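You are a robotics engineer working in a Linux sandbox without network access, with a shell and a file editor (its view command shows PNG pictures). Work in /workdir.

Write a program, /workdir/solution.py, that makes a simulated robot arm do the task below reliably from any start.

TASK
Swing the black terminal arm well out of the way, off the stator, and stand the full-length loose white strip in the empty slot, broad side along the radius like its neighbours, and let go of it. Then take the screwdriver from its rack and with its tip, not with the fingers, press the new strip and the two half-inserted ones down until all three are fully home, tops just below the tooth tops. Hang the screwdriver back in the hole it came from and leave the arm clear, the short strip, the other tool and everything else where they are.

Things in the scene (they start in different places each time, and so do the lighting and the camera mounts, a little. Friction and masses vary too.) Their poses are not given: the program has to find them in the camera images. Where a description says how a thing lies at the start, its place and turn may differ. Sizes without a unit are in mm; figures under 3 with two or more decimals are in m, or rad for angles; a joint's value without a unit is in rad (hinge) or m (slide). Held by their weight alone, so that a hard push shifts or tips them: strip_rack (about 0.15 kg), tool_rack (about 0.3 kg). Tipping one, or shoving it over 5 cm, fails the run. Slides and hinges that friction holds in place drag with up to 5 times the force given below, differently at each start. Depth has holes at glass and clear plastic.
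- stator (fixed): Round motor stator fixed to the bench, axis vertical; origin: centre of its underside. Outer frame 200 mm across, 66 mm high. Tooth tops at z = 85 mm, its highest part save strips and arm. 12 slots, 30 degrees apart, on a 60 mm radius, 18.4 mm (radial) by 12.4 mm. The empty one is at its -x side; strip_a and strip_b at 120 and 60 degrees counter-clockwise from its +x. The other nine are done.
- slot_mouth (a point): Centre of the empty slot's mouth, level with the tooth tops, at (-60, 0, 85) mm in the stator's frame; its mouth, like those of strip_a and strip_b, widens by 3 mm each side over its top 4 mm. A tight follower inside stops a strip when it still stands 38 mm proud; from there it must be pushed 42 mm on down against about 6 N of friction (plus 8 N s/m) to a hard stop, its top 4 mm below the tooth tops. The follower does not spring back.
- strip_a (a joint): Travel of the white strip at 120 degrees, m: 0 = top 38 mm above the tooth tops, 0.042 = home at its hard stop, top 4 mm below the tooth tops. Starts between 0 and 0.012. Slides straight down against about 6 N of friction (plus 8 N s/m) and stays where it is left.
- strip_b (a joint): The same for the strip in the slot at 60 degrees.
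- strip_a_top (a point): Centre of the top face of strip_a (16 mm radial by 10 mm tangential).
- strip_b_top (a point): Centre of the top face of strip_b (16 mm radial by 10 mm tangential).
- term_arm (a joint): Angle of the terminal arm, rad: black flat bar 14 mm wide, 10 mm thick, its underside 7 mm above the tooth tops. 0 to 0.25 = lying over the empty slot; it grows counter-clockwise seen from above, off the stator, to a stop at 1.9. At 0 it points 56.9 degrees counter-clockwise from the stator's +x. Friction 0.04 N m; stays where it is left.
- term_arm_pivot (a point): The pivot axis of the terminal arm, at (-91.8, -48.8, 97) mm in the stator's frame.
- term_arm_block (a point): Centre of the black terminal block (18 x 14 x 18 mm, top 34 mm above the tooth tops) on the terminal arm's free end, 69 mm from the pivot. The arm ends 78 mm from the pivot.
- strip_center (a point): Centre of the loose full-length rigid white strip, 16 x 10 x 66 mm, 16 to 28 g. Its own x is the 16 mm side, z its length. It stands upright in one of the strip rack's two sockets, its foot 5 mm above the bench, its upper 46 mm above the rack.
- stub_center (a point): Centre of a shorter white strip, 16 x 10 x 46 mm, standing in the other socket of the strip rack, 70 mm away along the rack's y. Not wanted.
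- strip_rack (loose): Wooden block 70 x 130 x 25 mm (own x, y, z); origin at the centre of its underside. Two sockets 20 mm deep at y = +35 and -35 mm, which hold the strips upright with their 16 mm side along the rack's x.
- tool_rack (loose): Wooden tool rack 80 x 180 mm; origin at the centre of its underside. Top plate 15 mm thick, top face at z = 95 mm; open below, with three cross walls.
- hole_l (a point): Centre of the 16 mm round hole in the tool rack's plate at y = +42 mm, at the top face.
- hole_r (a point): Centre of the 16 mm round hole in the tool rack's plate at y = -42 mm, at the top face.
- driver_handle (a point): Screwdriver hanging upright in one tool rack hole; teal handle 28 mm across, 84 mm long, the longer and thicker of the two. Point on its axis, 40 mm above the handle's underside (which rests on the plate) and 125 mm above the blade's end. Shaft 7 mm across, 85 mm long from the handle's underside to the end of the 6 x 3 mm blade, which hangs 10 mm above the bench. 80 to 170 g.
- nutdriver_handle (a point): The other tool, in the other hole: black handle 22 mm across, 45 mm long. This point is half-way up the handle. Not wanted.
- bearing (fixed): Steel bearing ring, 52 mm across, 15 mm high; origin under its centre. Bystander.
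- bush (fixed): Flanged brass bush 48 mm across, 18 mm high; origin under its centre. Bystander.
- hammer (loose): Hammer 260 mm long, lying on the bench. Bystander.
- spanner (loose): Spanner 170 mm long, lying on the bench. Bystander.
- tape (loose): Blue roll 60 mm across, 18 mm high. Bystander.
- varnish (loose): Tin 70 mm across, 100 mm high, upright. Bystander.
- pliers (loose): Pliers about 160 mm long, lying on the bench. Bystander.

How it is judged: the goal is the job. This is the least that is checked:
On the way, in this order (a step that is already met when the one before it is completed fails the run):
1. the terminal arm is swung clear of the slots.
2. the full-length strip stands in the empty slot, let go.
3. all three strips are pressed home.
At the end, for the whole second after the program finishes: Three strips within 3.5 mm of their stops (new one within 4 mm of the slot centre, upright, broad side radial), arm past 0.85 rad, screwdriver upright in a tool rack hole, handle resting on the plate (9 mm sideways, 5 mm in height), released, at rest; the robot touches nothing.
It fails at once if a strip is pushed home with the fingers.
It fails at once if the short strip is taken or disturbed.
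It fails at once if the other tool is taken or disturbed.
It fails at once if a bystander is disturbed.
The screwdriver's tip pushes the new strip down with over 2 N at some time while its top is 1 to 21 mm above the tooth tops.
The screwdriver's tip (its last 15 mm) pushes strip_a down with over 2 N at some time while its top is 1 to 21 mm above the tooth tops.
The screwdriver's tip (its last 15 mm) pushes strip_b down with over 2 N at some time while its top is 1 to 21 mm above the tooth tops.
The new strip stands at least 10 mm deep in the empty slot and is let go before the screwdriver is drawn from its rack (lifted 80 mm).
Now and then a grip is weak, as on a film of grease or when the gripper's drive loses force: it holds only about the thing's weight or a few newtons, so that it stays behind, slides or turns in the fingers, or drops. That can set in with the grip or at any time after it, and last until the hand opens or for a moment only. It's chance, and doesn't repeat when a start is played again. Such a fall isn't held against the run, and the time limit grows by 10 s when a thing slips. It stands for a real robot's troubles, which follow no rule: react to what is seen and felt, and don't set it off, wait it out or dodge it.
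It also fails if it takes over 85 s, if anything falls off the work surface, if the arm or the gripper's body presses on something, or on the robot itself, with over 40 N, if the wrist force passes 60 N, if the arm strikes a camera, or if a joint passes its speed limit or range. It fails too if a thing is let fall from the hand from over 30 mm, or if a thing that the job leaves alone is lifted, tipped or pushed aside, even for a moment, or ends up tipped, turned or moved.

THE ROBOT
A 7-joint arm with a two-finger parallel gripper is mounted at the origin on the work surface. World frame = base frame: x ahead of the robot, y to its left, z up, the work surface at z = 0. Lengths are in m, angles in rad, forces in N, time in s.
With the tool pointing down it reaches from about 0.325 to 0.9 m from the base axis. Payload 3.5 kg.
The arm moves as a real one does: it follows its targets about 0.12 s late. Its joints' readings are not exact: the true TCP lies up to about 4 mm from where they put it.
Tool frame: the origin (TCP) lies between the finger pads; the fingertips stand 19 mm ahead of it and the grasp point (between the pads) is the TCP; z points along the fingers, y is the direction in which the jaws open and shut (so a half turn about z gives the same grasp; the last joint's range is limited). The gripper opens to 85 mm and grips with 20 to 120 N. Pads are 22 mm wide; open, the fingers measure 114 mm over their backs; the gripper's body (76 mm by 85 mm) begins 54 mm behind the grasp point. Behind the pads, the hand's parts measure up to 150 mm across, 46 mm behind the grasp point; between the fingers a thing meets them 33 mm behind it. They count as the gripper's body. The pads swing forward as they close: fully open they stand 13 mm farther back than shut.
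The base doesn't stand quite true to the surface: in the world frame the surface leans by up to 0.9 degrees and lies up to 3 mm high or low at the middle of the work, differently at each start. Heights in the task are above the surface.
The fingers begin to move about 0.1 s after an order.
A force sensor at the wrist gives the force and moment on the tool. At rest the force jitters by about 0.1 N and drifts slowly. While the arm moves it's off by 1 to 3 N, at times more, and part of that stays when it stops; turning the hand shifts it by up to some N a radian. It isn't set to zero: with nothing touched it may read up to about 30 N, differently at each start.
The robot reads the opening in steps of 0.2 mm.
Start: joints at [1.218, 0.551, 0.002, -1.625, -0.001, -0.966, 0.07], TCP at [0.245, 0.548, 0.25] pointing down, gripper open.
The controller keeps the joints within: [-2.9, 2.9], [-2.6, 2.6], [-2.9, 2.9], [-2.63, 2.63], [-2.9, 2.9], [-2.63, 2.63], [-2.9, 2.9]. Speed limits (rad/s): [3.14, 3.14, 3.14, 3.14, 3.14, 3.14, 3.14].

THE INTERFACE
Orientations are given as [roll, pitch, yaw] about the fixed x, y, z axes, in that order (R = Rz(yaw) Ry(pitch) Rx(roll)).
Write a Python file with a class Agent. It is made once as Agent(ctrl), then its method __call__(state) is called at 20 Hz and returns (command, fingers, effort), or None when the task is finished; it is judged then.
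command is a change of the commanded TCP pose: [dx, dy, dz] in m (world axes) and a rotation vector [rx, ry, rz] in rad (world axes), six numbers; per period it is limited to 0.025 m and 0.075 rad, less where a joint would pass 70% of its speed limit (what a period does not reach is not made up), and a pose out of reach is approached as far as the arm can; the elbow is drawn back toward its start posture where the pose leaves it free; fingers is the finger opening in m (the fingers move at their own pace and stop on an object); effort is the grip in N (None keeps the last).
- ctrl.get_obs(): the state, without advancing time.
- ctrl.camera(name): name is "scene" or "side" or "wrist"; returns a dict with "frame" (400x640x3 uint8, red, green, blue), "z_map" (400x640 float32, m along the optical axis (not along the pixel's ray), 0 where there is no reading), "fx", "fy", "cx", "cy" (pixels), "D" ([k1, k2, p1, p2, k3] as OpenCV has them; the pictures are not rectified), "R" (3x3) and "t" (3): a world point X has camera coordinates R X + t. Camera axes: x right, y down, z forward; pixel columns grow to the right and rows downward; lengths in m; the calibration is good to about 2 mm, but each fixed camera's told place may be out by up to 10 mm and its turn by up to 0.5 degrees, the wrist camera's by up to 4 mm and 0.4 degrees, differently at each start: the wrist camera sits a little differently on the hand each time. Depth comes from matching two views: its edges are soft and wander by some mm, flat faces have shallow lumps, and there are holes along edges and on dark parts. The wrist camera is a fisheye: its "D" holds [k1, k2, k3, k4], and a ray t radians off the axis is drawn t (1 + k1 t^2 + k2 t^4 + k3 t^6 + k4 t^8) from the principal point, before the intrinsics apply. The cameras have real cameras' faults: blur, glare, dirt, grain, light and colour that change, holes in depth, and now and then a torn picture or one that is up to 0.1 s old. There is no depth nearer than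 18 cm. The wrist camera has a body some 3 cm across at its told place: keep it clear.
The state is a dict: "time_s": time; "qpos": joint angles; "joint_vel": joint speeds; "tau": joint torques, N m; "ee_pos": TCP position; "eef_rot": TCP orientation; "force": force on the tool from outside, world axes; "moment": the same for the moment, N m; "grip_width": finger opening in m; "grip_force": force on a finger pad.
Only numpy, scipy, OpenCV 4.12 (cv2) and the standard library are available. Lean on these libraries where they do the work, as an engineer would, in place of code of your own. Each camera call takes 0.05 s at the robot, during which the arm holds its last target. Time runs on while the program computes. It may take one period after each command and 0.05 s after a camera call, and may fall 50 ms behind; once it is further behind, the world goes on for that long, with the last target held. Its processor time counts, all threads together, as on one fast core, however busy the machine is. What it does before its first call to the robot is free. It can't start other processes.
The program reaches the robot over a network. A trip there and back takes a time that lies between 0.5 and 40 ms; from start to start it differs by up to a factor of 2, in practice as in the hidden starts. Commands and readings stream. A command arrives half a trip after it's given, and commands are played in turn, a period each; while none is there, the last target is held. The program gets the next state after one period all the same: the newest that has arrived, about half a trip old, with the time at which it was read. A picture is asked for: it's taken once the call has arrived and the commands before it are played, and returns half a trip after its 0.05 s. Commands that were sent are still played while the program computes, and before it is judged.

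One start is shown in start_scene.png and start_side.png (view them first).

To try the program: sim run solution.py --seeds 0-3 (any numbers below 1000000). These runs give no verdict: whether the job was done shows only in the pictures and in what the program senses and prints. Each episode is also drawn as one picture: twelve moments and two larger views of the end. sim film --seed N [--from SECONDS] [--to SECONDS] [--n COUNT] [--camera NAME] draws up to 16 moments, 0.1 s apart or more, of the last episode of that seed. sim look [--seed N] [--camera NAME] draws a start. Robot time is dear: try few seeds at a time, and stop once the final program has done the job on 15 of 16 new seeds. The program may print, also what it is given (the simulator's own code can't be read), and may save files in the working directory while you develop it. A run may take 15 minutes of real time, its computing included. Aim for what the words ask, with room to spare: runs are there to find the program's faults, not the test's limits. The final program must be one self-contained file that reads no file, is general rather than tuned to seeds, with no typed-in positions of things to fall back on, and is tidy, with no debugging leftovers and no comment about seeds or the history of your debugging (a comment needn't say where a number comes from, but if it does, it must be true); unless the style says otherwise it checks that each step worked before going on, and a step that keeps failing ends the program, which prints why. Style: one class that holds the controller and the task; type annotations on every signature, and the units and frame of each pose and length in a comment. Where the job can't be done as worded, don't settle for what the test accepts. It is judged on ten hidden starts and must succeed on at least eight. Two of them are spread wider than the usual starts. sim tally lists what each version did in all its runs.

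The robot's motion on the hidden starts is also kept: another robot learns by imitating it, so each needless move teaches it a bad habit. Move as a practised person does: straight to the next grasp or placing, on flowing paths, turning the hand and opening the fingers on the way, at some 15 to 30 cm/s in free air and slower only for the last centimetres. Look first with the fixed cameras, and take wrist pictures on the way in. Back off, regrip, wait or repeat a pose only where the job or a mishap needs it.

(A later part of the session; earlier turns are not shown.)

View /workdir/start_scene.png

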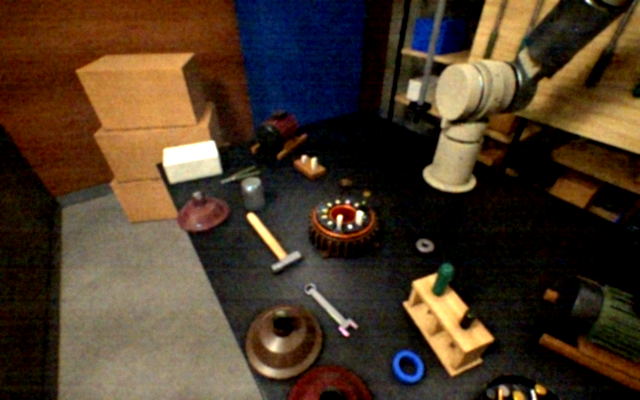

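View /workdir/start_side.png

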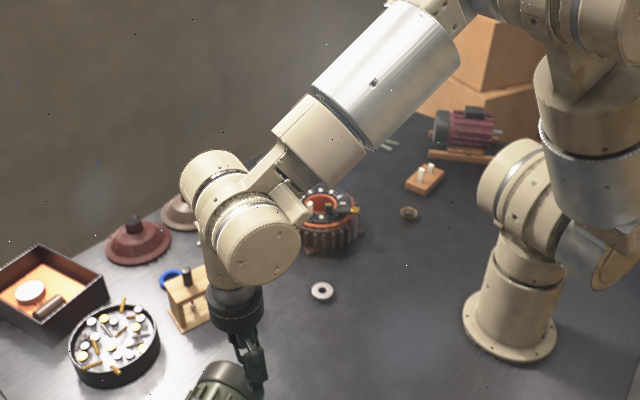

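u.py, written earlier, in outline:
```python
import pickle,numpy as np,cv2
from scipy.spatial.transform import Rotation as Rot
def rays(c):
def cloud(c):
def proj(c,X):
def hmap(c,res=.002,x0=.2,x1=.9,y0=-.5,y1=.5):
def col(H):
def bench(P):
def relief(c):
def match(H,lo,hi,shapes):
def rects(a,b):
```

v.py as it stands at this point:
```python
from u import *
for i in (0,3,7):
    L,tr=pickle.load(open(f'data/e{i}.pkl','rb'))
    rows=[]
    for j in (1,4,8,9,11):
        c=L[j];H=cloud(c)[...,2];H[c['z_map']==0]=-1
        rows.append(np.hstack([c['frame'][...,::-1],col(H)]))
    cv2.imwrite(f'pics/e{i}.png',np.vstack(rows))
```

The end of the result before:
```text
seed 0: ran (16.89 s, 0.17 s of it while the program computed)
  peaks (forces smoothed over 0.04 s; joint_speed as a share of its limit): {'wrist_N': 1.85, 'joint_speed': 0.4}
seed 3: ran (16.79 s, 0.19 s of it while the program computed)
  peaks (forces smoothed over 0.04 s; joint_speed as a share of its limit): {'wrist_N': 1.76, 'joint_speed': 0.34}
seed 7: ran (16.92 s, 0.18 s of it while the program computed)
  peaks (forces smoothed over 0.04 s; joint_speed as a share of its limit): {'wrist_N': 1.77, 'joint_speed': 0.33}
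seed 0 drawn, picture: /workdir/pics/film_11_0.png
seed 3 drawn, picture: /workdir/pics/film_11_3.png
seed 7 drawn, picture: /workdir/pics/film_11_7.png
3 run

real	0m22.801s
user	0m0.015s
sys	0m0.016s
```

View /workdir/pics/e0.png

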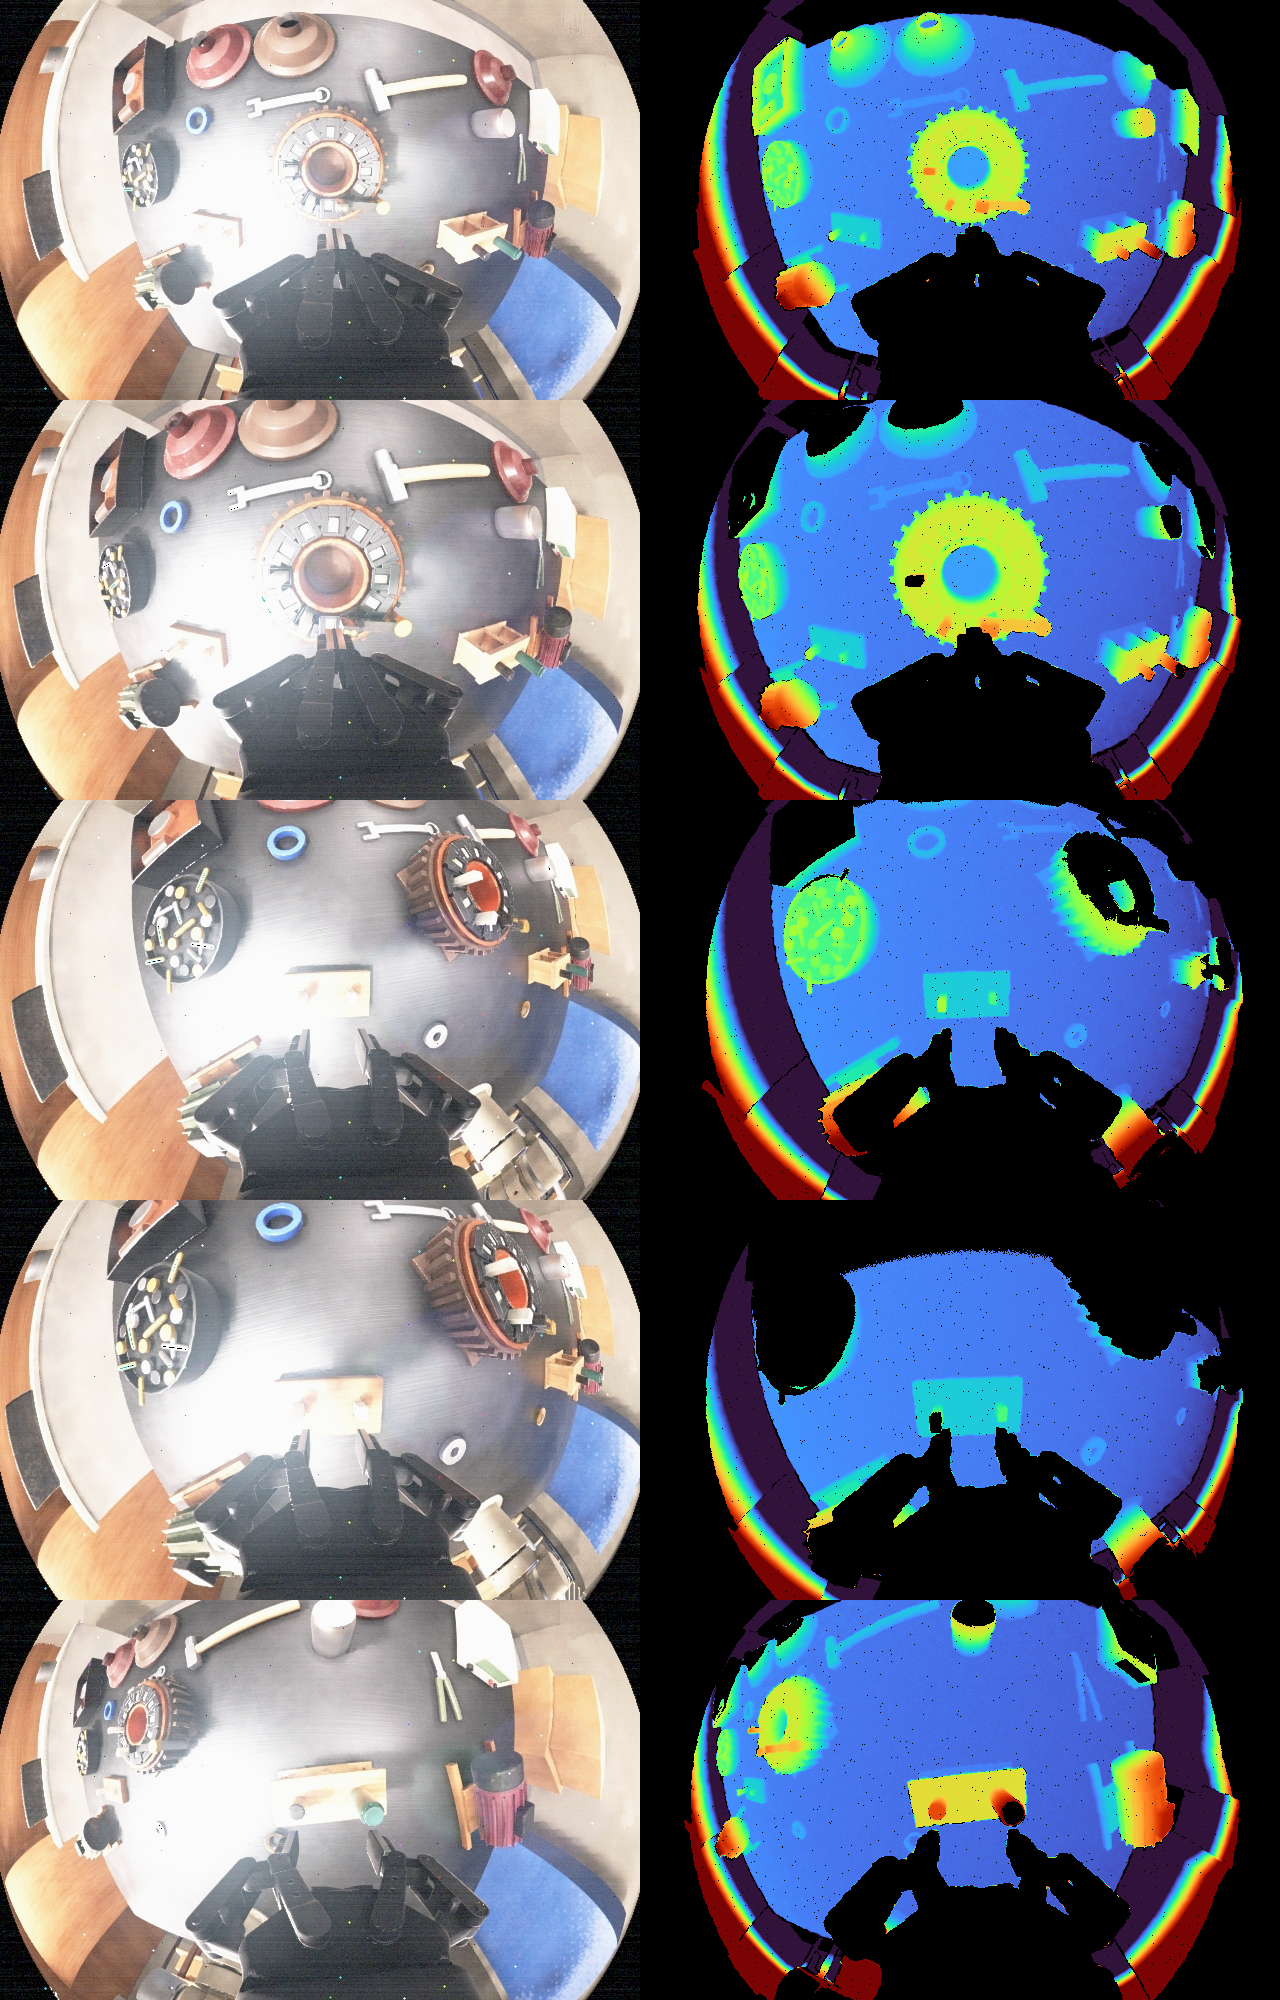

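```bash
cd /workdir; cat > v.py <<'E'
from u import *
np.set_printoptions(precision=4,suppress=True,linewidth=200)
rows=[]
for i in (0,3,7):
    L,tr=pickle.load(open(f'data/e{i}.pkl','rb'))
    for j,(a,b) in ((4,(80,240)),(8,(110,240)),(10,(110,240))):
        c=L[j];H=cloud(c)[...,2];H[c['z_map']==0]=-1
        rows.append(np.hstack([cv2.resize(x[a:a+180,b:b+180],None,fx=2.7,fy=2.7,interpolation=0) for x in (c['frame'][...,::-1],col(H))]))
    for c in L:
        P=cloud(c)[c['z_map']>0];C=-c['R'].T@c['t']
        P=P[(P[:,0]>.2)&(P[:,0]<.9)&(np.abs(P[:,1])<.6)]
        if len(c['D'])==4: P=P[np.hypot(*(P[:,:2]-C[:2]).T)<.25]
        w=bench(P);print(c['tag'],w,w@[.55,0,1],C,w@[C[0],C[1],1])
cv2.imwrite(f'pics/d.png',np.hstack([np.vstack(rows[3:6]),np.vstack(rows[6:])]))
for st,p,r in tr[40:150:2]: print(round(st['time_s'],2),(st['ee_pos']-p)*1000,st['force'],st['moment'],st['grip_width'],st['grip_force'])
E
python3 v.py
```

View /workdir/pics/d.png

View /workdir/pics/film_11_3.png

```text
scene [-0.0066  0.0144  0.013 ] 0.009298730030933315 [0.9509 0.5104 0.6805] 0.013974925677001643
hi [0.0038 0.0154 0.0047] 0.006801601217313517 [0.6207 0.1452 0.3771] 0.009313922807670355
side [-0.0063  0.0123 -0.0092] -0.012655406875768235 [-0.0991  0.802   0.8791] 0.0013210012766879317
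scene2 [-0.0067  0.0145  0.0129] 0.009243299682037878 [0.9509 0.5104 0.6805] 0.013951232957630419
lo [0.004  0.0153 0.0046] 0.006770371524502439 [0.6211 0.1443 0.2975] 0.009261779302847079
lo [0.0078 0.0151 0.0025] 0.006785766139387965 [0.6102 0.0965 0.2971] 0.00870683792940832
lo [0.0005 0.0123 0.007 ] 0.007317697469491828 [0.5923 0.192  0.2979] 0.009704362186583382
lo [0.0004 0.0127 0.0068] 0.007017484520092499 [0.5124 0.1924 0.2976] 0.009438688400935025
strip [0.0036 0.0179 0.0024] 0.004395879020634093 [0.5161 0.3972 0.2963] 0.011389130587157568
strip [0.0034 0.0182 0.0023] 0.004224356081262239 [0.5166 0.3969 0.2374] 0.011343484069921732
tool [0.0027 0.011  0.0072] 0.008690201111894403 [ 0.5007 -0.2451  0.4074] 0.005857399350877579
tool [0.0031 0.0111 0.007 ] 0.008650723734931058 [ 0.5011 -0.2458  0.3474] 0.005780954333845236
scene [ 0.0176  0.0013 -0.0166] -0.006936533335937365 [0.9594 0.5081 0.6624] 0.0009148156849749997
hi [ 0.0181  0.0068 -0.0069] 0.0030715923382879096 [ 0.6306 -0.0298  0.3772] 0.004329178550433315
side [ 0.0181 -0.0046 -0.0082] 0.0017700206588263274 [-0.1328  0.8332  0.8627] -0.014383762584141261
scene2 [ 0.0174  0.0013 -0.0165] -0.006894191651175366 [0.9594 0.5081 0.6624] 0.0009070107603769799
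lo [ 0.0184  0.0069 -0.0072] 0.0029257810653057093 [ 0.6309 -0.0307  0.2975] 0.004201683060467514
lo [ 0.0208  0.0075 -0.0086] 0.002888051565293608 [ 0.6201 -0.0784  0.2971] 0.0037562816628025353
lo [ 0.0171  0.0042 -0.0065] 0.0029068233006498993 [0.6019 0.0171 0.2978] 0.003867517473097143
lo [ 0.0171  0.004  -0.0065] 0.0028399204967960966 [0.5223 0.0176 0.2976] 0.002437459885985975
strip [ 0.0185  0.0051 -0.0069] 0.003229459874784432 [ 0.5464 -0.2531  0.2971] 0.0018617048819648272
strip [ 0.0183  0.0053 -0.0069] 0.0031889455817691904 [ 0.5464 -0.2533  0.2374] 0.0017893856962706792
tool [ 0.0194  0.0094 -0.0087] 0.002022447671958265 [0.666  0.2263 0.407 ] 0.006404729589634584
tool [ 0.0194  0.0092 -0.0087] 0.0019460049405063684 [0.6663 0.2269 0.3472] 0.006305319779504336
scene [0.002  0.0145 0.0024] 0.0035018092706325422 [0.9394 0.4944 0.6422] 0.01142995972346015
hi [0.0084 0.0103 0.0009] 0.005560269961017879 [ 0.6204 -0.0326  0.3752] 0.005817542256010153
side [ 0.0074  0.0124 -0.0011] 0.0029826317241878576 [-0.125   0.7964  0.8987] 0.007800855711564959
scene2 [0.0019 0.0145 0.0024] 0.0034899973202667037 [0.9394 0.4944 0.6422] 0.011410965160015347
lo [0.0087 0.0107 0.0008] 0.005621665006450475 [ 0.6207 -0.0335  0.2954] 0.005876806263022682
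lo [0.0086 0.0135 0.0009] 0.005646201370901082 [ 0.6097 -0.0816  0.295 ] 0.005062404401232267
lo [ 0.0105  0.0074 -0.0001] 0.005638733848648025 [0.5915 0.0148 0.2957] 0.006182729777523422
lo [ 0.0108  0.0077 -0.0003] 0.005613448904746256 [0.5118 0.0154 0.2955] 0.00532043221010103
strip [0.0073 0.0101 0.001 ] 0.005021064433900175 [ 0.5057 -0.3304  0.2948] 0.0013733355450804288
strip [0.0072 0.0102 0.0012] 0.005125233663026862 [ 0.5057 -0.3308  0.2353] 0.0014245301943423736
tool [0.009  0.012  0.0011] 0.006081749688102027 [0.6974 0.2788 0.4054] 0.010761319327681014
tool [0.0091 0.012  0.0011] 0.006097812545879332 [0.6975 0.2789 0.3449] 0.010792523934760682
2.2 [-21.7293  42.4351   1.4424] [ 0.6563 -5.1619 -0.4764] [-0.1344 -0.0243 -0.052 ] 0.0 0.0
2.3 [-18.7021  35.5568   1.4135] [ 1.3261 -4.8604 -0.0586] [-0.1243 -0.0336 -0.0587] 0.0 0.0
2.4 [-15.3456  27.6727   1.4085] [ 1.2609 -4.7141  0.7023] [-0.1438 -0.0408 -0.0555] 0.0 0.0
2.5 [-11.4339  19.9603   1.2276] [ 2.2946 -4.9945  0.1675] [-0.1353 -0.0498 -0.0523] 0.0 0.0
2.6 [-7.0998 11.5146  0.9654] [ 1.2107 -5.643   0.5782] [-0.1448 -0.0513 -0.06  ] 0.0 0.0
2.7 [-2.4873  2.9881  0.8229] [ 1.9329 -5.3781  1.1314] [-0.1662 -0.0534 -0.0625] 0.0 0.0
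2.8 [ 0.0385 -0.4706  0.4309] [ 1.2947 -5.1625  0.4305] [-0.1385 -0.0515 -0.0642] 0.0 0.0
2.9 [ 0.8212 -0.1832  0.1599] [ 1.0006 -4.6805  0.2476] [-0.0982 -0.0305 -0.059 ] 0.0 0.0
3.23 [ 0.8573 -0.1904  6.3595] [ 1.1422 -4.9018  0.3605] [-0.0974 -0.0224 -0.0565] 0.0 0.0
3.33 [ 1.4925 -0.2832 20.5964] [ 1.135  -4.7615  1.0867] [-0.1024 -0.0302 -0.064 ] 0.0 0.0
3.42 [ 2.2496 -0.4549 32.8686] [ 0.8913 -4.6664  2.205 ] [-0.1031 -0.0326 -0.0566] 0.0 0.0
3.52 [ 1.5756 -0.745  35.6676] [ 1.0462 -4.7354  1.3204] [-0.1048 -0.0193 -0.062 ] 0.0 0.0
3.62 [ 1.0636 -0.7556 30.5714] [ 0.6863 -4.2485 -0.2488] [-0.1059 -0.035  -0.0589] 0.0 0.0
3.73 [ 0.4537 -0.6967 17.3757] [ 0.7242 -4.8071 -0.0031] [-0.1097 -0.0248 -0.0636] 0.0 0.0
3.83 [-0.2686 -0.6575  3.491 ] [ 0.9704 -4.7013 -0.6888] [-0.1063 -0.0358 -0.0581] 0.0 0.0
3.92 [-0.0524 -0.3407 -0.8266] [ 0.4687 -4.9766 -0.1095] [-0.0942 -0.0219 -0.0478] 0.0 0.0
4.03 [ 1.3003 -0.5954  0.2546] [ 1.3053 -4.7081  0.3115] [-0.1102 -0.0315 -0.0518] 0.0 0.0
4.21 [ 1.3138 -0.4644  0.8817] [ 0.9117 -4.9387  0.2477] [-0.12   -0.0217 -0.0536] 0.0 0.0
4.31 [ 1.2587 -0.4847  0.7834] [ 1.0483 -4.7379  0.5534] [-0.0968 -0.0311 -0.0557] 0.0 0.0
4.41 [ 1.1537 -0.6415  0.7287] [ 1.1449 -5.1614  0.3898] [-0.0961 -0.0207 -0.0614] 0.0 0.0
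4.51 [ 1.1759 -0.7944  0.7388] [ 0.8586 -4.8131  0.2938] [-0.1143 -0.0316 -0.0635] 0.0 0.0
4.61 [ 1.1691 -0.7189  0.5981] [ 0.4508 -4.5445  0.3365] [-0.1091 -0.0229 -0.053 ] 0.0 0.0
4.71 [ 1.1552 -0.6476  0.4605] [ 1.1599 -5.298   0.8785] [-0.1027 -0.0259 -0.0629] 0.0 0.0
4.81 [ 1.168  -0.5448  0.3213] [ 0.5148 -4.5589  0.9977] [-0.1069 -0.0209 -0.0633] 0.0 0.0
4.91 [ 1.191  -0.4438  0.1935] [ 0.5463 -5.3558  0.203 ] [-0.122  -0.0236 -0.0677] 0.0 0.0
5.01 [ 1.1783 -0.3848  0.0583] [ 0.5587 -4.8843  0.7285] [-0.1153 -0.0174 -0.0783] 0.0 0.0
5.11 [ 1.1443 -0.3959  0.0344] [ 0.6299 -4.9532  0.469 ] [-0.129  -0.0099 -0.0685] 0.0 0.0
5.21 [ 1.2926 -0.382   0.1515] [ 0.7948 -5.0809  0.4599] [-0.1184 -0.036  -0.0617] 0.0 0.0
5.39 [ 0.9595 -0.4233  0.3926] [ 0.5367 -5.258   0.4623] [-0.1314 -0.0189 -0.0622] 0.0 0.0
5.49 [ 1.084  -0.4748  0.3489] [ 0.5805 -4.9349  0.3832] [-0.1258 -0.016  -0.0531] 0.0 0.0
5.59 [ 0.955  -0.4588  0.0185] [ 0.658  -4.8773 -0.278 ] [-0.1223 -0.0053 -0.0658] 0.0 0.0
5.69 [ 0.9448 -0.4222  0.1256] [ 1.0851 -5.2134  0.1355] [-0.1074 -0.0176 -0.0703] 0.0 0.0
5.79 [ 0.9461 -0.5429  0.2741] [ 0.4967 -5.049   0.4766] [-0.1137 -0.0226 -0.0606] 0.0 0.0
5.89 [ 0.9341 -0.6329  0.348 ] [ 0.8099 -4.7732  0.5556] [-0.1169 -0.0295 -0.0695] 0.0 0.0
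5.99 [ 0.9341 -0.7399  0.4479] [ 0.7499 -5.2664  0.492 ] [-0.1147 -0.0294 -0.0707] 0.0 0.0
6.09 [ 0.9056 -0.8126  0.511 ] [ 0.8149 -5.2005  0.2467] [-0.1139 -0.0263 -0.0609] 0.0 0.0
6.19 [ 0.9044 -0.9115  0.6021] [ 0.8775 -4.7727  0.3851] [-0.117  -0.0117 -0.0577] 0.0 0.0
6.29 [ 0.9115 -1.0206  0.6807] [ 0.1418 -4.716   1.1199] [-0.1099 -0.0165 -0.0536] 0.0 0.0
6.39 [ 0.9084 -1.099   0.7495] [ 1.2603 -4.6542  0.5879] [-0.1005 -0.0226 -0.0516] 0.0 0.0
6.49 [ 0.907  -1.2063  0.8112] [ 1.1005 -4.0506  0.8934] [-0.0987 -0.0321 -0.0386] 0.0 0.0
6.59 [ 0.8944 -1.2469  0.8513] [ 1.4093 -4.648   0.5612] [-0.0975 -0.0286 -0.024 ] 0.0 0.0
6.69 [ 0.888  -1.3276  0.8839] [ 1.2697 -4.3795  0.0979] [-0.0948 -0.0265 -0.0425] 0.0 0.0
6.79 [ 0.9253 -1.4098  0.9321] [ 0.9808 -4.9857  0.5457] [-0.0968 -0.0248 -0.0224] 0.0 0.0
6.89 [ 0.9266 -1.4615  0.9604] [ 1.3777 -4.4023  0.1654] [-0.0931 -0.0249 -0.0357] 0.0 0.0
6.99 [ 0.8941 -1.4818  0.9689] [ 1.0068 -4.7004  0.688 ] [-0.0838 -0.0261 -0.0247] 0.0 0.0
7.09 [ 0.9093 -1.543   0.986 ] [ 1.0765 -4.37    0.2696] [-0.0953 -0.0218 -0.0168] 0.0 0.0
7.19 [ 0.8313 -1.2674  0.9494] [ 1.239  -4.3685  0.6202] [-0.0881 -0.0165 -0.0155] 0.0 0.0
7.29 [ 2.466  -0.9754  0.8437] [ 1.3267 -4.1599  0.6361] [-0.0876 -0.0142 -0.0317] 0.0 0.0
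7.47 [13.5811 -0.6314  0.311 ] [ 1.5725 -4.0033  0.4317] [-0.0849 -0.0478 -0.0153] 0.0 0.0
7.58 [28.3543 -0.4324 -0.2608] [ 2.8376 -4.1441  0.566 ] [-0.0875 -0.1373 -0.023 ] 0.0 0.0
7.67 [34.7873 -0.5213 -0.7885] [ 2.1681 -3.6912 -0.2265] [-0.0882 -0.0618 -0.0188] 0.0 0.0
7.78 [34.2277 -0.6152 -0.1136] [ 2.1392 -4.1643  0.2624] [-0.0899 -0.0506 -0.02  ] 0.0 0.0
7.88 [25.8207 -0.6287  0.5941] [ 1.1782 -4.0645  1.1419] [-0.0921  0.0009 -0.0226] 0.0 0.0
7.97 [10.8839 -0.6585  1.1131] [ 0.1907 -4.4029  1.3938] [-0.1042  0.0274 -0.0145] 0.0 0.0
8.07 [ 2.1746 -0.6465  1.465 ] [ 0.0974 -4.195   0.6355] [-0.1086  0.0464 -0.0281] 0.0 0.0
```

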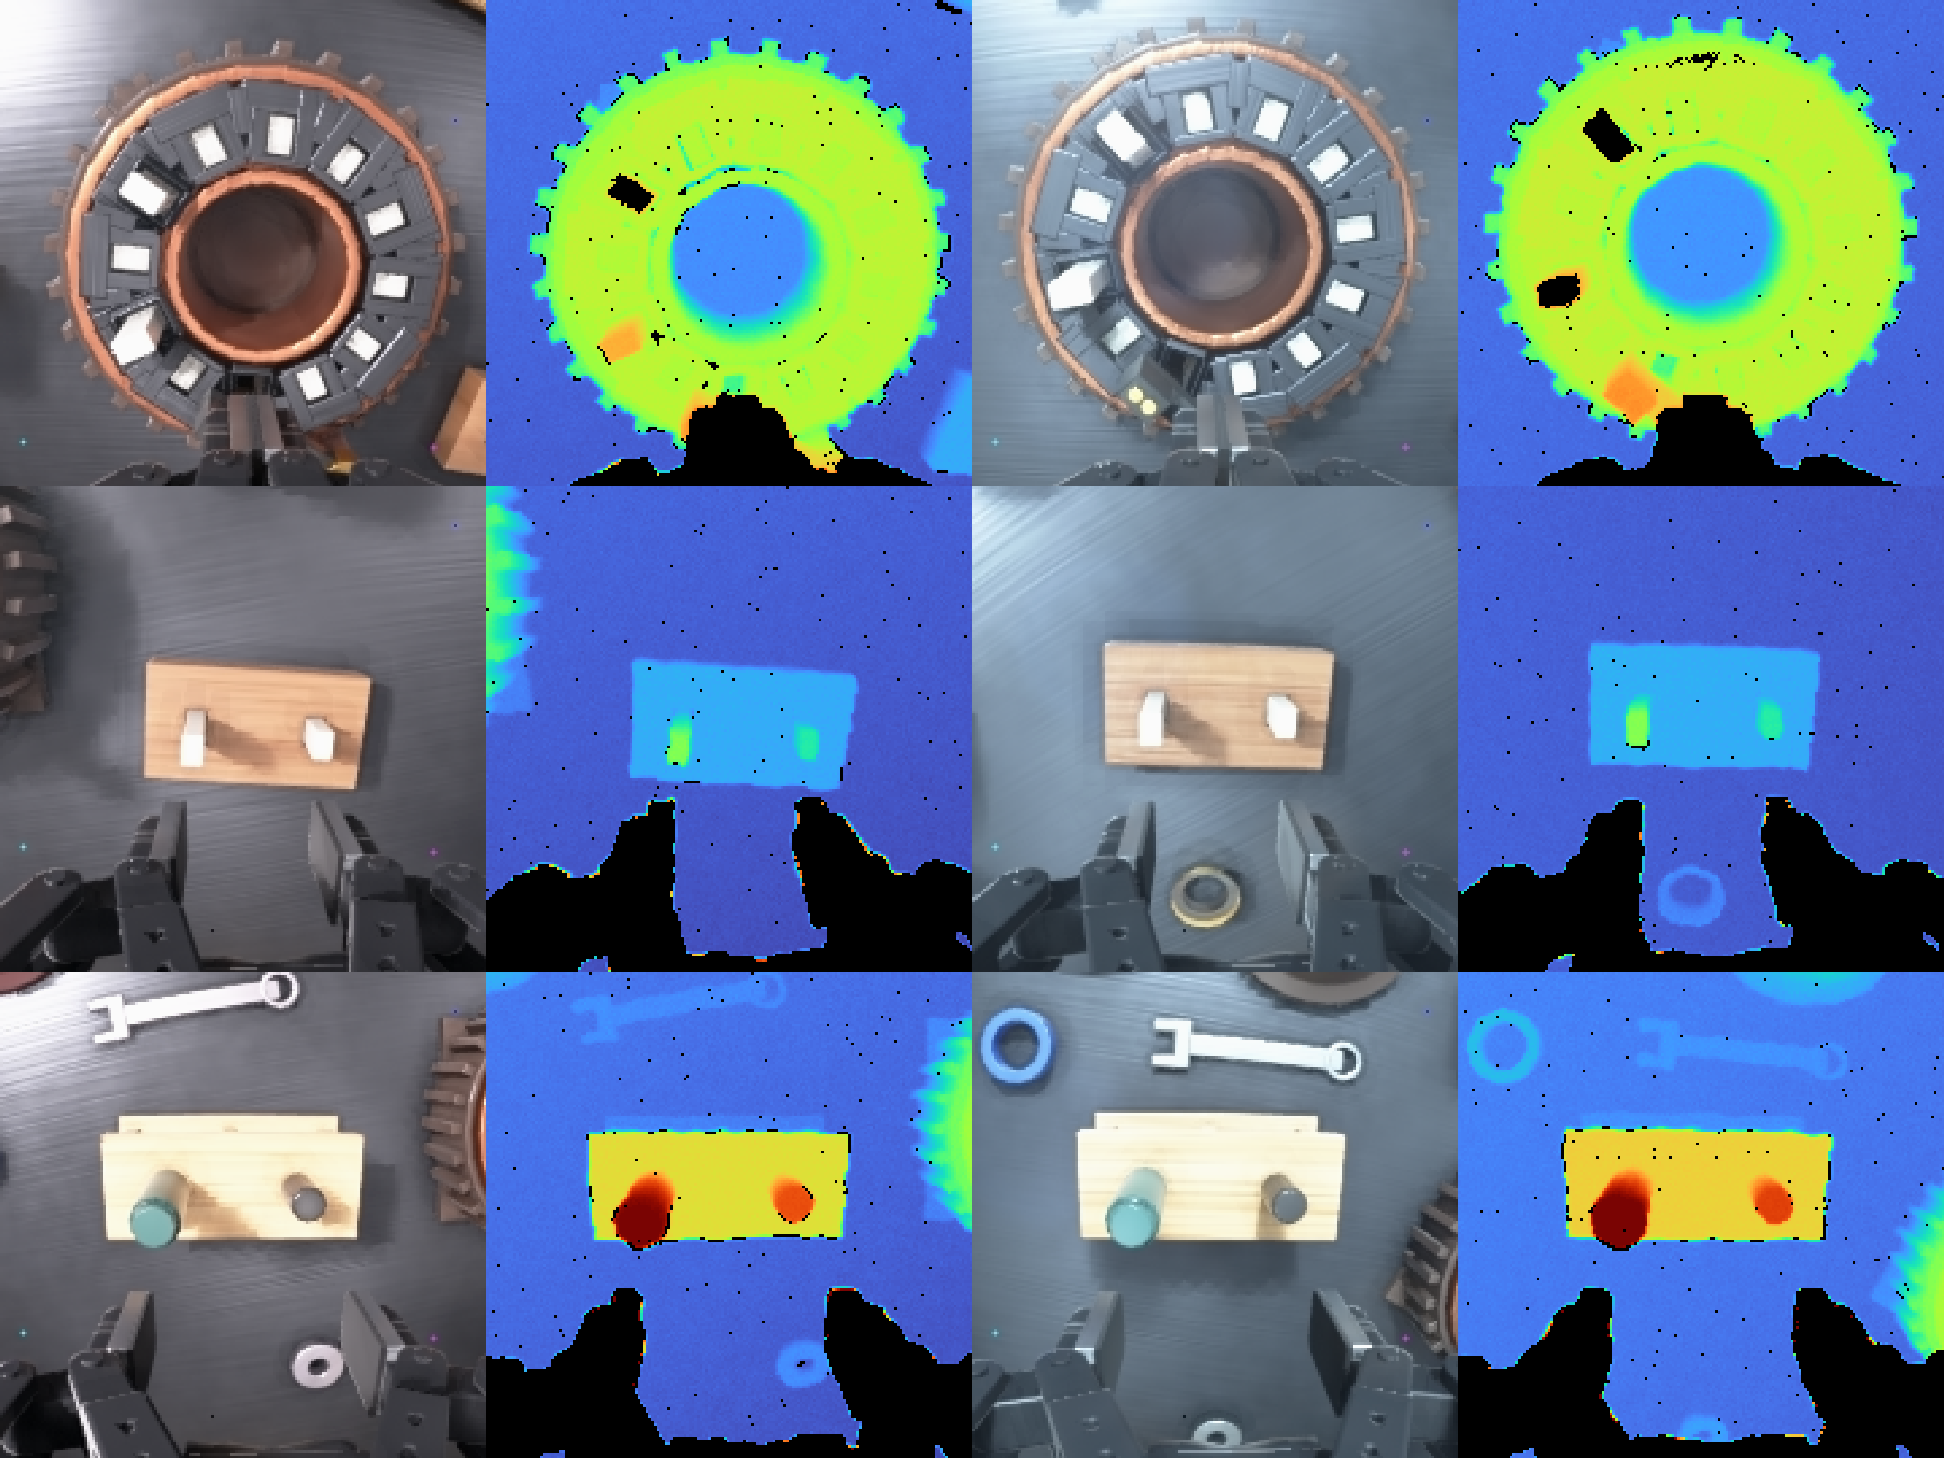

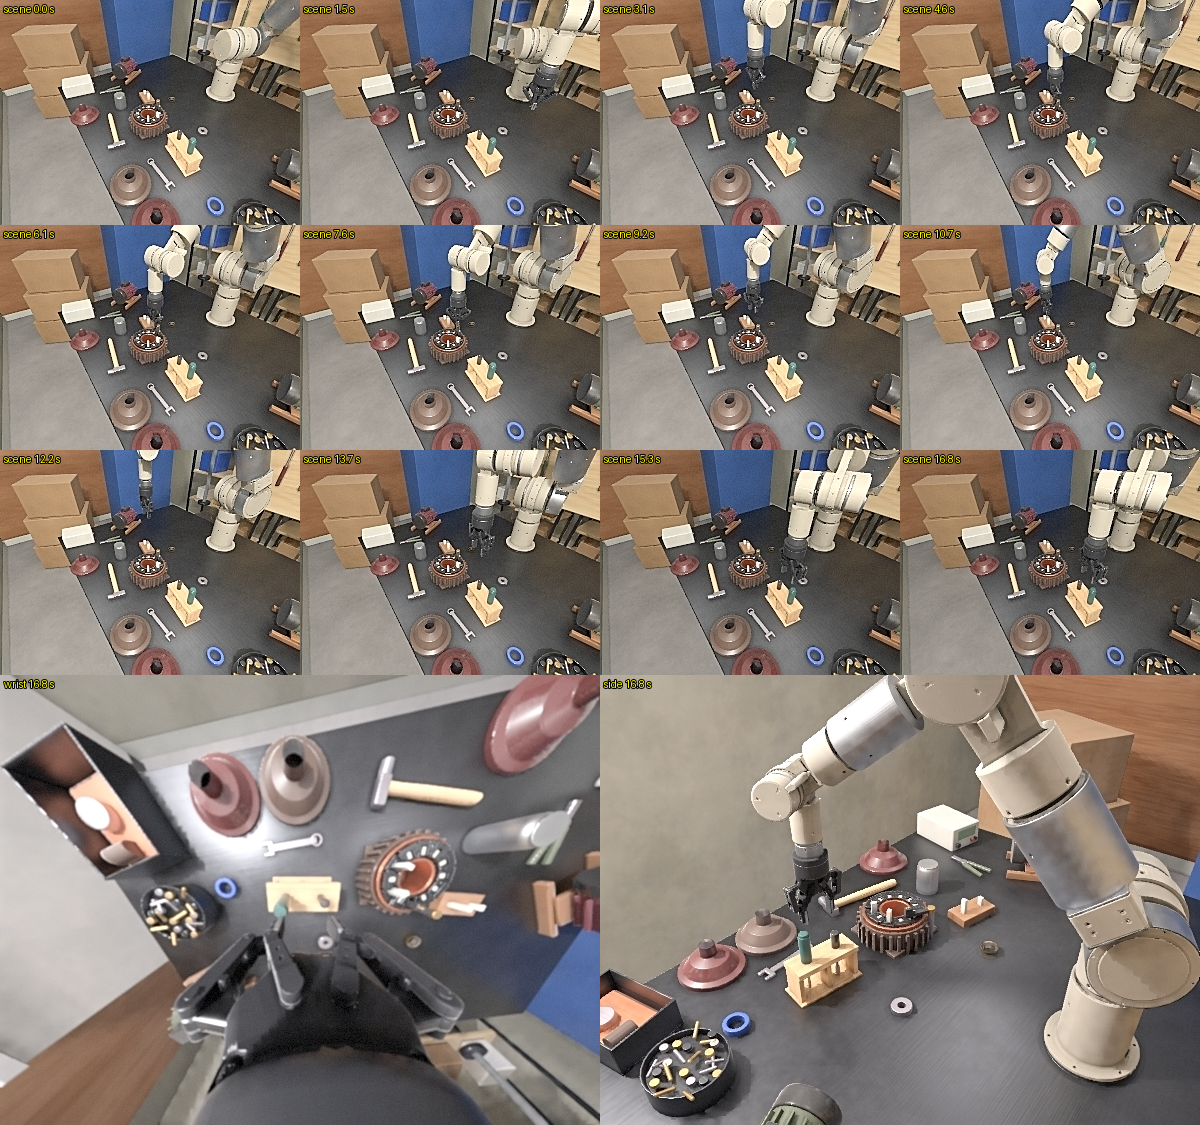

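```bash
cd /workdir; cat > v.py <<'E'
from u import *
from scipy.optimize import least_squares
np.set_printoptions(precision=2,suppress=True,linewidth=200)
rows=[]
for i in (0,3,7):
    L,tr=pickle.load(open(f'data/e{i}.pkl','rb'))
    S=coarse(relief(L[1])[0]); print(*S); S=S[0]
    for j in (1,4,5,6,7):
        c=L[j];P=cloud(c);ok=c['z_map']>0
        w=bench(P[ok&(np.hypot(P[...,0]-S[1],P[...,1]-S[2])<.22)])
        H=(P[...,2]-P[...,:2]@w[:2]-w[2]).astype('f4');H[~ok]=np.nan
        ctr=S[1:3].copy()
        th=np.radians(np.arange(0,360,.5));r=np.arange(.02,.125,.0005)
        def pol(img,z):
            xy=ctr+r[:,None,None]*np.stack([np.cos(th),np.sin(th)],-1)
            uv=proj(c,np.dstack([xy-w[:2]*(z-.085),xy@w[:2]+w[2]+z])).astype('f4');return cv2.remap(img,uv,None,1)
        for it in range(3):
            h=pol(H,.062); m=r>.085
            e=.085+.0005*(np.where(np.isnan(h[m]),.5,np.clip(h[m]/.06,0,1))).sum(0)
            good=(np.isnan(h[m]).mean(0)<.3)&(np.nanmax(np.nan_to_num(h[r>.095]),0)<.08)&(h[-5]<.01)
            A=np.c_[np.cos(th),np.sin(th),th*0+1,np.cos(28*th),np.sin(28*th)]
            x=np.linalg.lstsq(A[good],e[good],rcond=None)[0];ctr+=x[:2]
        sp=np.abs(np.fft.rfft((e-x[2])*good))
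        print(ctr*1000,x[2]*1000,np.hypot(*x[3:])*1000,np.degrees(np.arctan2(x[4],x[3])/28),sp.argmax(),good.mean(),np.nanmedian(pol(H,.085)[(r>.05)&(r<.07)]))
        if j in(1,4) and i<7: rows+= [pol(c['frame'][...,::-1],.083),col(np.nan_to_num((pol(H,.083)-.05)*2.3,nan=-1))]
cv2.imwrite('pics/d.png',cv2.resize(np.hstack([np.vstack(rows[:4]),np.vstack(rows[4:])]),None,fx=1.35,fy=1.35))
E
python3 v.py
```

View /workdir/pics/d.png

```text
[0.86 0.59 0.13 0.  ] [ 0.81  0.45  0.4  -0.17] [ 0.61  0.43 -0.26  0.17]
[591.36 133.02] 103.57399660904653 3.8544766847568814 2.440990750683626 28 0.85 0.08417617
[591.25 132.5 ] 103.79249317355915 3.9676204585509143 2.6938668591596544 28 0.7194444444444444 0.084326126
[592.17 134.58] 103.9976036348711 4.015109351418252 2.443190008259356 28 0.6416666666666667 0.08433461
[592.28 130.47] 104.0988279513709 3.7110260373738297 2.789659513678526 28 0.5875 0.08420741
[590.11 131.06] 103.27964711428803 3.8641664666822226 2.3544784709987594 28 0.44583333333333336 0.0841075
[ 0.85  0.6  -0.05  0.  ] [ 0.8   0.47 -0.26 -0.17] [ 0.67  0.6   0.23 -0.17]
[596.67 -49.85] 103.58453386062378 3.9041210187352577 -5.9248498967773715 28 0.8444444444444444 0.08384856
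[596.54 -49.76] 103.50285644484065 3.7854596211408156 -5.9248062415357525 28 0.7125 0.084067605
[597.48 -49.94] 103.35350388810676 3.6031716884797342 -5.974435311743715 28 0.7 0.08401573
[595.81 -50.65] 104.07905506399986 3.6197313149875416 -5.89993041666878 28 0.5791666666666667 0.08423334
[594.3 -49.8] 103.10857469969682 3.6514316820035844 -6.061782634588228 28 0.5486111111111112 0.08414611
[ 0.86  0.6  -0.05  0.  ] [ 0.8   0.44 -0.31 -0.52] [0.67 0.64 0.26 0.17]
[595.01 -46.31] 103.75221120106124 3.8206966718062105 5.923736800525404 28 0.9027777777777778 0.08398725
[594.39 -46.11] 103.69305306353996 4.018042276428172 5.9022151533358125 28 0.6902777777777778 0.0841686
[596.18 -46.11] 103.7973883476727 3.7281859866526172 5.899583141840242 28 0.6625 0.08419577
[594.07 -47.64] 104.1543104694097 3.7756878643743232 6.112175808440169 28 0.5430555555555555 0.084257394
[592.51 -47.22] 103.46579171463469 3.569915249888912 5.746660304453423 28 0.4263888888888889 0.08434659
```

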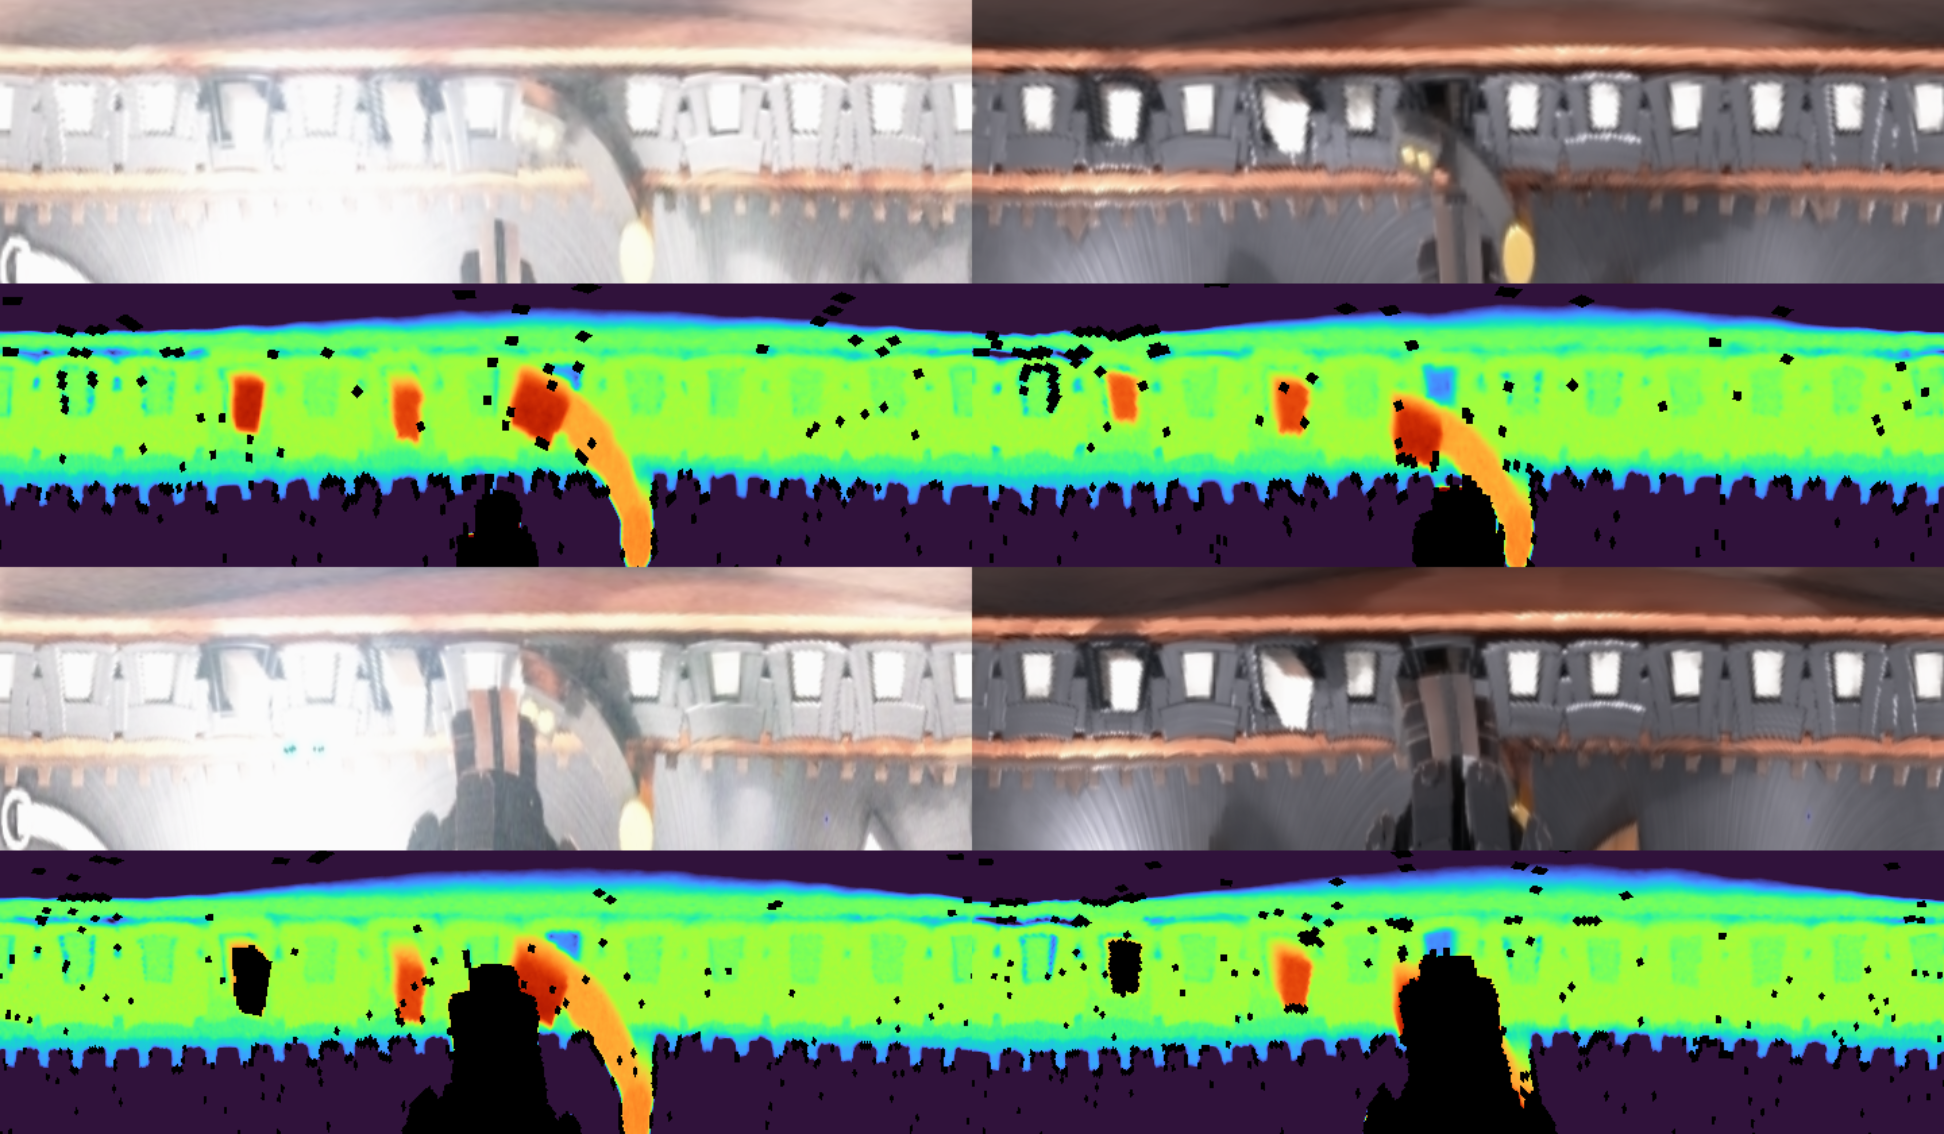

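```bash
cd /workdir; cat > v.py <<'E'
from u import *
from scipy.optimize import least_squares
np.set_printoptions(precision=2,suppress=True,linewidth=200)
DONE=np.radians([0,30,90,150,210,240,270,300,330])
for i,yaw0 in ((0,40),(3,7),(7,-20)):
    L,tr=pickle.load(open(f'data/e{i}.pkl','rb'))
    S=coarse(relief(L[1])[0])[0]
    ctr={0:[.5913,.133],3:[.5966,-.0498],7:[.595,-.0463]}[i]
    yaw=np.radians({0:28.1,3:-5.9,7:-19.8}[i])
    views=[]
    for j in (1,4,5,6,7):
        c=L[j];P=cloud(c);ok=c['z_map']>0
        w=bench(P[ok&(np.hypot(P[...,0]-S[1],P[...,1]-S[2])<.22)])
        n=np.r_[-w[:2],1];n/=np.linalg.norm(n);R=Rot.from_rotvec(np.cross([0,0,1],n))*Rot.from_euler('z',yaw);o=np.r_[ctr,w@np.r_[ctr,1]]+[0,0,.062]-n*.062
        obs=[];out=[]
        gr=c['frame'].astype('f4').mean(2)
        gg=np.mgrid[-32:33,-26:27]*.0005
        T=cv2.GaussianBlur(((abs(gg[0])<.0081)&(abs(gg[1])<.0051)).astype('f4'),(0,0),1.5)[10:-10,10:-10]
        for a in DONE:
            Q=(R*Rot.from_euler('z',a)).as_matrix()
            X=np.dstack([gg[0]+.06,gg[1],gg[0]*0+.082])@Q.T+o
            s=cv2.matchTemplate(cv2.remap(gr,proj(c,X).astype('f4'),None,1),T,cv2.TM_CCOEFF_NORMED)
            s=cv2.resize(s,None,fx=5,fy=5,interpolation=cv2.INTER_CUBIC)
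            k=(np.array(np.unravel_index(s.argmax(),s.shape))-52)*.0001
            out.append(round(float(s.max()),2))
            if s.max()>.7: obs.append((a,proj(c,Q@[.06+k[0],k[1],.082]+o)))
        views.append((c,obs,n,o));print(out)
    def res(x,vs):
        Rs=Rot.from_rotvec(x[3:6])*R;os=o+x[:3];r=[]
        for c,obs,n,ob in vs:
            C=-c['R'].T@c['t'];Rt=Rot.from_euler('xyz',c['st']['eef_rot']).as_matrix()
            dR=Rot.from_rotvec(Rt@x[9:12]).as_matrix();C2=C+Rt@x[6:9];R2=c['R']@dR.T
            c2=dict(c,R=R2,t=-R2@C2)
            a=np.array([q[0] for q in obs]);X=Rs.apply(np.c_[.06*np.cos(a),.06*np.sin(a),a*0+.082])+os
            r+=[((proj(c2,X)-[q[1] for q in obs])/.3).ravel(),(dR@n-Rs.apply([0,0,1]))[:2]/.0005,[(dR@(ob-C)+C2-os)@n/.0003]]
        return np.concatenate(r+[x[6:9]/.0025,x[9:]/.004])
    for sel in ([0,1,2,3,4],[0,2,4],[2,3],[0,2,3],[2,4]):
        f=least_squares(res,np.zeros(12),args=([views[k] for k in sel],),loss='soft_l1',x_scale=1e-3)
        x=f.x;print(sel,x*1000,'rms',f.fun.std().round(2),'at tip',(x[6:9]+np.cross(x[9:],[-.072,.01,.18]))*1000)
E
python3 v.py
```

```text
[0.79, 0.76, 0.67, 0.73, 0.79, 0.74, 0.74, 0.87, 0.89]
[0.77, 0.71, 0.55, 0.71, 0.87, 0.87, 0.78, 0.83, 0.87]
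[0.71, 0.61, 0.45, 0.62, 0.89, 0.94, 0.89, 0.86, 0.82]
[0.88, 0.86, 0.81, 0.85, 0.93, 0.88, 0.75, 0.85, 0.85]
[0.88, 0.8, 0.86, 0.79, 0.94, 0.89, 0.83, 0.83, 0.81]
[0, 1, 2, 3, 4] [ 2.75 -0.07 -0.72 -2.83 -5.21 10.54  1.98 -1.2  -0.05 -5.33  1.58 -5.1 ] rms 1.42 at tip [2.32 0.13 0.01]
[0, 2, 4] [ 2.63 -0.24 -0.35 -2.81 -4.92  7.94  2.11 -0.97  0.03 -5.43  1.35 -2.86] rms 1.15 at tip [2.38 0.21 0.07]
[2, 3] [ 2.64 -0.18 -0.84 -2.8  -5.44  5.51  1.99 -0.96  0.01 -5.23  1.85  0.11] rms 1.2 at tip [ 2.33 -0.03  0.09]
[0, 2, 3] [ 2.63 -0.17 -0.58 -2.8  -5.36  5.51  1.92 -0.91  0.03 -5.25  1.74  0.19] rms 1.2 at tip [2.24 0.02 0.11]
[2, 4] [ 2.65 -0.44 -0.35 -2.73 -5.01  5.09  2.28 -0.84  0.01 -5.45  1.5  -0.16] rms 1.06 at tip [2.55 0.16 0.06]
[0.97, 0.97, 0.99, 0.85, 0.97, 0.9, 0.98, 0.98, 0.95]
[0.97, 0.97, 0.98, 0.87, 0.97, 0.91, 0.97, 0.98, 0.93]
[0.96, 0.91, 0.95, 0.9, 0.89, 0.91, 0.94, 0.98, 0.9]
[0.96, 0.98, 0.97, 0.85, 0.44, 0.91, 0.96, 0.94, 0.89]
[0.95, 0.97, 0.95, 0.85, 0.96, 0.89, 0.89, 0.96, 0.95]
[0, 1, 2, 3, 4] [ 1.03 -0.9  -0.71 -0.33 -3.68  3.1  -0.22  0.45 -0.02 -2.81  2.26 -3.26] rms 0.94 at tip [0.22 1.19 0.11]
[0, 2, 4] [ 0.98 -1.09 -0.63 -0.25 -3.55  1.37 -0.11  0.68  0.01 -2.75  2.14 -1.45] rms 0.98 at tip [0.29 1.28 0.14]
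[2, 3] [ 1.04 -0.94 -1.02 -0.35 -3.72 -0.31 -0.14  0.52  0.   -2.81  2.43 -0.09] rms 1.04 at tip [0.3  1.04 0.15]
[0, 2, 3] [ 1.02 -0.93 -0.75 -0.33 -3.68 -0.38 -0.21  0.55  0.02 -2.81  2.31 -0.03] rms 0.94 at tip [0.21 1.06 0.16]
[2, 4] [ 1.   -1.18 -0.73 -0.24 -3.64  0.59  0.02  0.74  0.   -2.74  2.29 -0.15] rms 1.04 at tip [0.43 1.24 0.14]
[0.98, 0.96, 0.98, 0.97, 0.96, 0.98, 0.99, 0.98, 0.94]
[0.97, 0.92, 0.95, 0.91, 0.94, 0.97, 0.98, 0.97, 0.94]
[0.92, 0.87, 0.94, 0.9, 0.94, 0.97, 0.97, 0.97, 0.92]
[0.97, 0.96, 0.98, 0.88, 0.79, 0.93, 0.96, 0.96, 0.95]
[0.89, 0.9, 0.71, 0.84, 0.96, 0.91, 0.94, 0.96, 0.93]
[0, 1, 2, 3, 4] [ 1.33 -1.14 -0.94  4.23 -2.22  1.39 -0.07  2.16  0.02  1.24  4.53 -0.69] rms 1.05 at tip [0.75 1.99 0.36]
[0, 2, 4] [ 1.31 -1.21 -0.92  4.32 -2.22  0.93 -0.07  2.23  0.01  1.35  4.45 -0.26] rms 0.87 at tip [0.73 2.01 0.35]
[2, 3] [ 1.4  -1.18 -1.2   4.15 -2.11  0.5   0.01  2.11  0.    1.19  4.59 -0.29] rms 1.24 at tip [0.83 1.92 0.35]
[0, 2, 3] [ 1.39 -1.17 -1.04  4.19 -2.14  0.13 -0.03  2.11  0.02  1.17  4.44 -0.23] rms 1.1 at tip [0.77 1.92 0.35]
[2, 4] [ 1.28 -1.2  -0.95  4.27 -2.21  1.56 -0.07  2.24  0.    1.39  4.57 -0.3 ] rms 0.93 at tip [0.76 2.01 0.35]
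```

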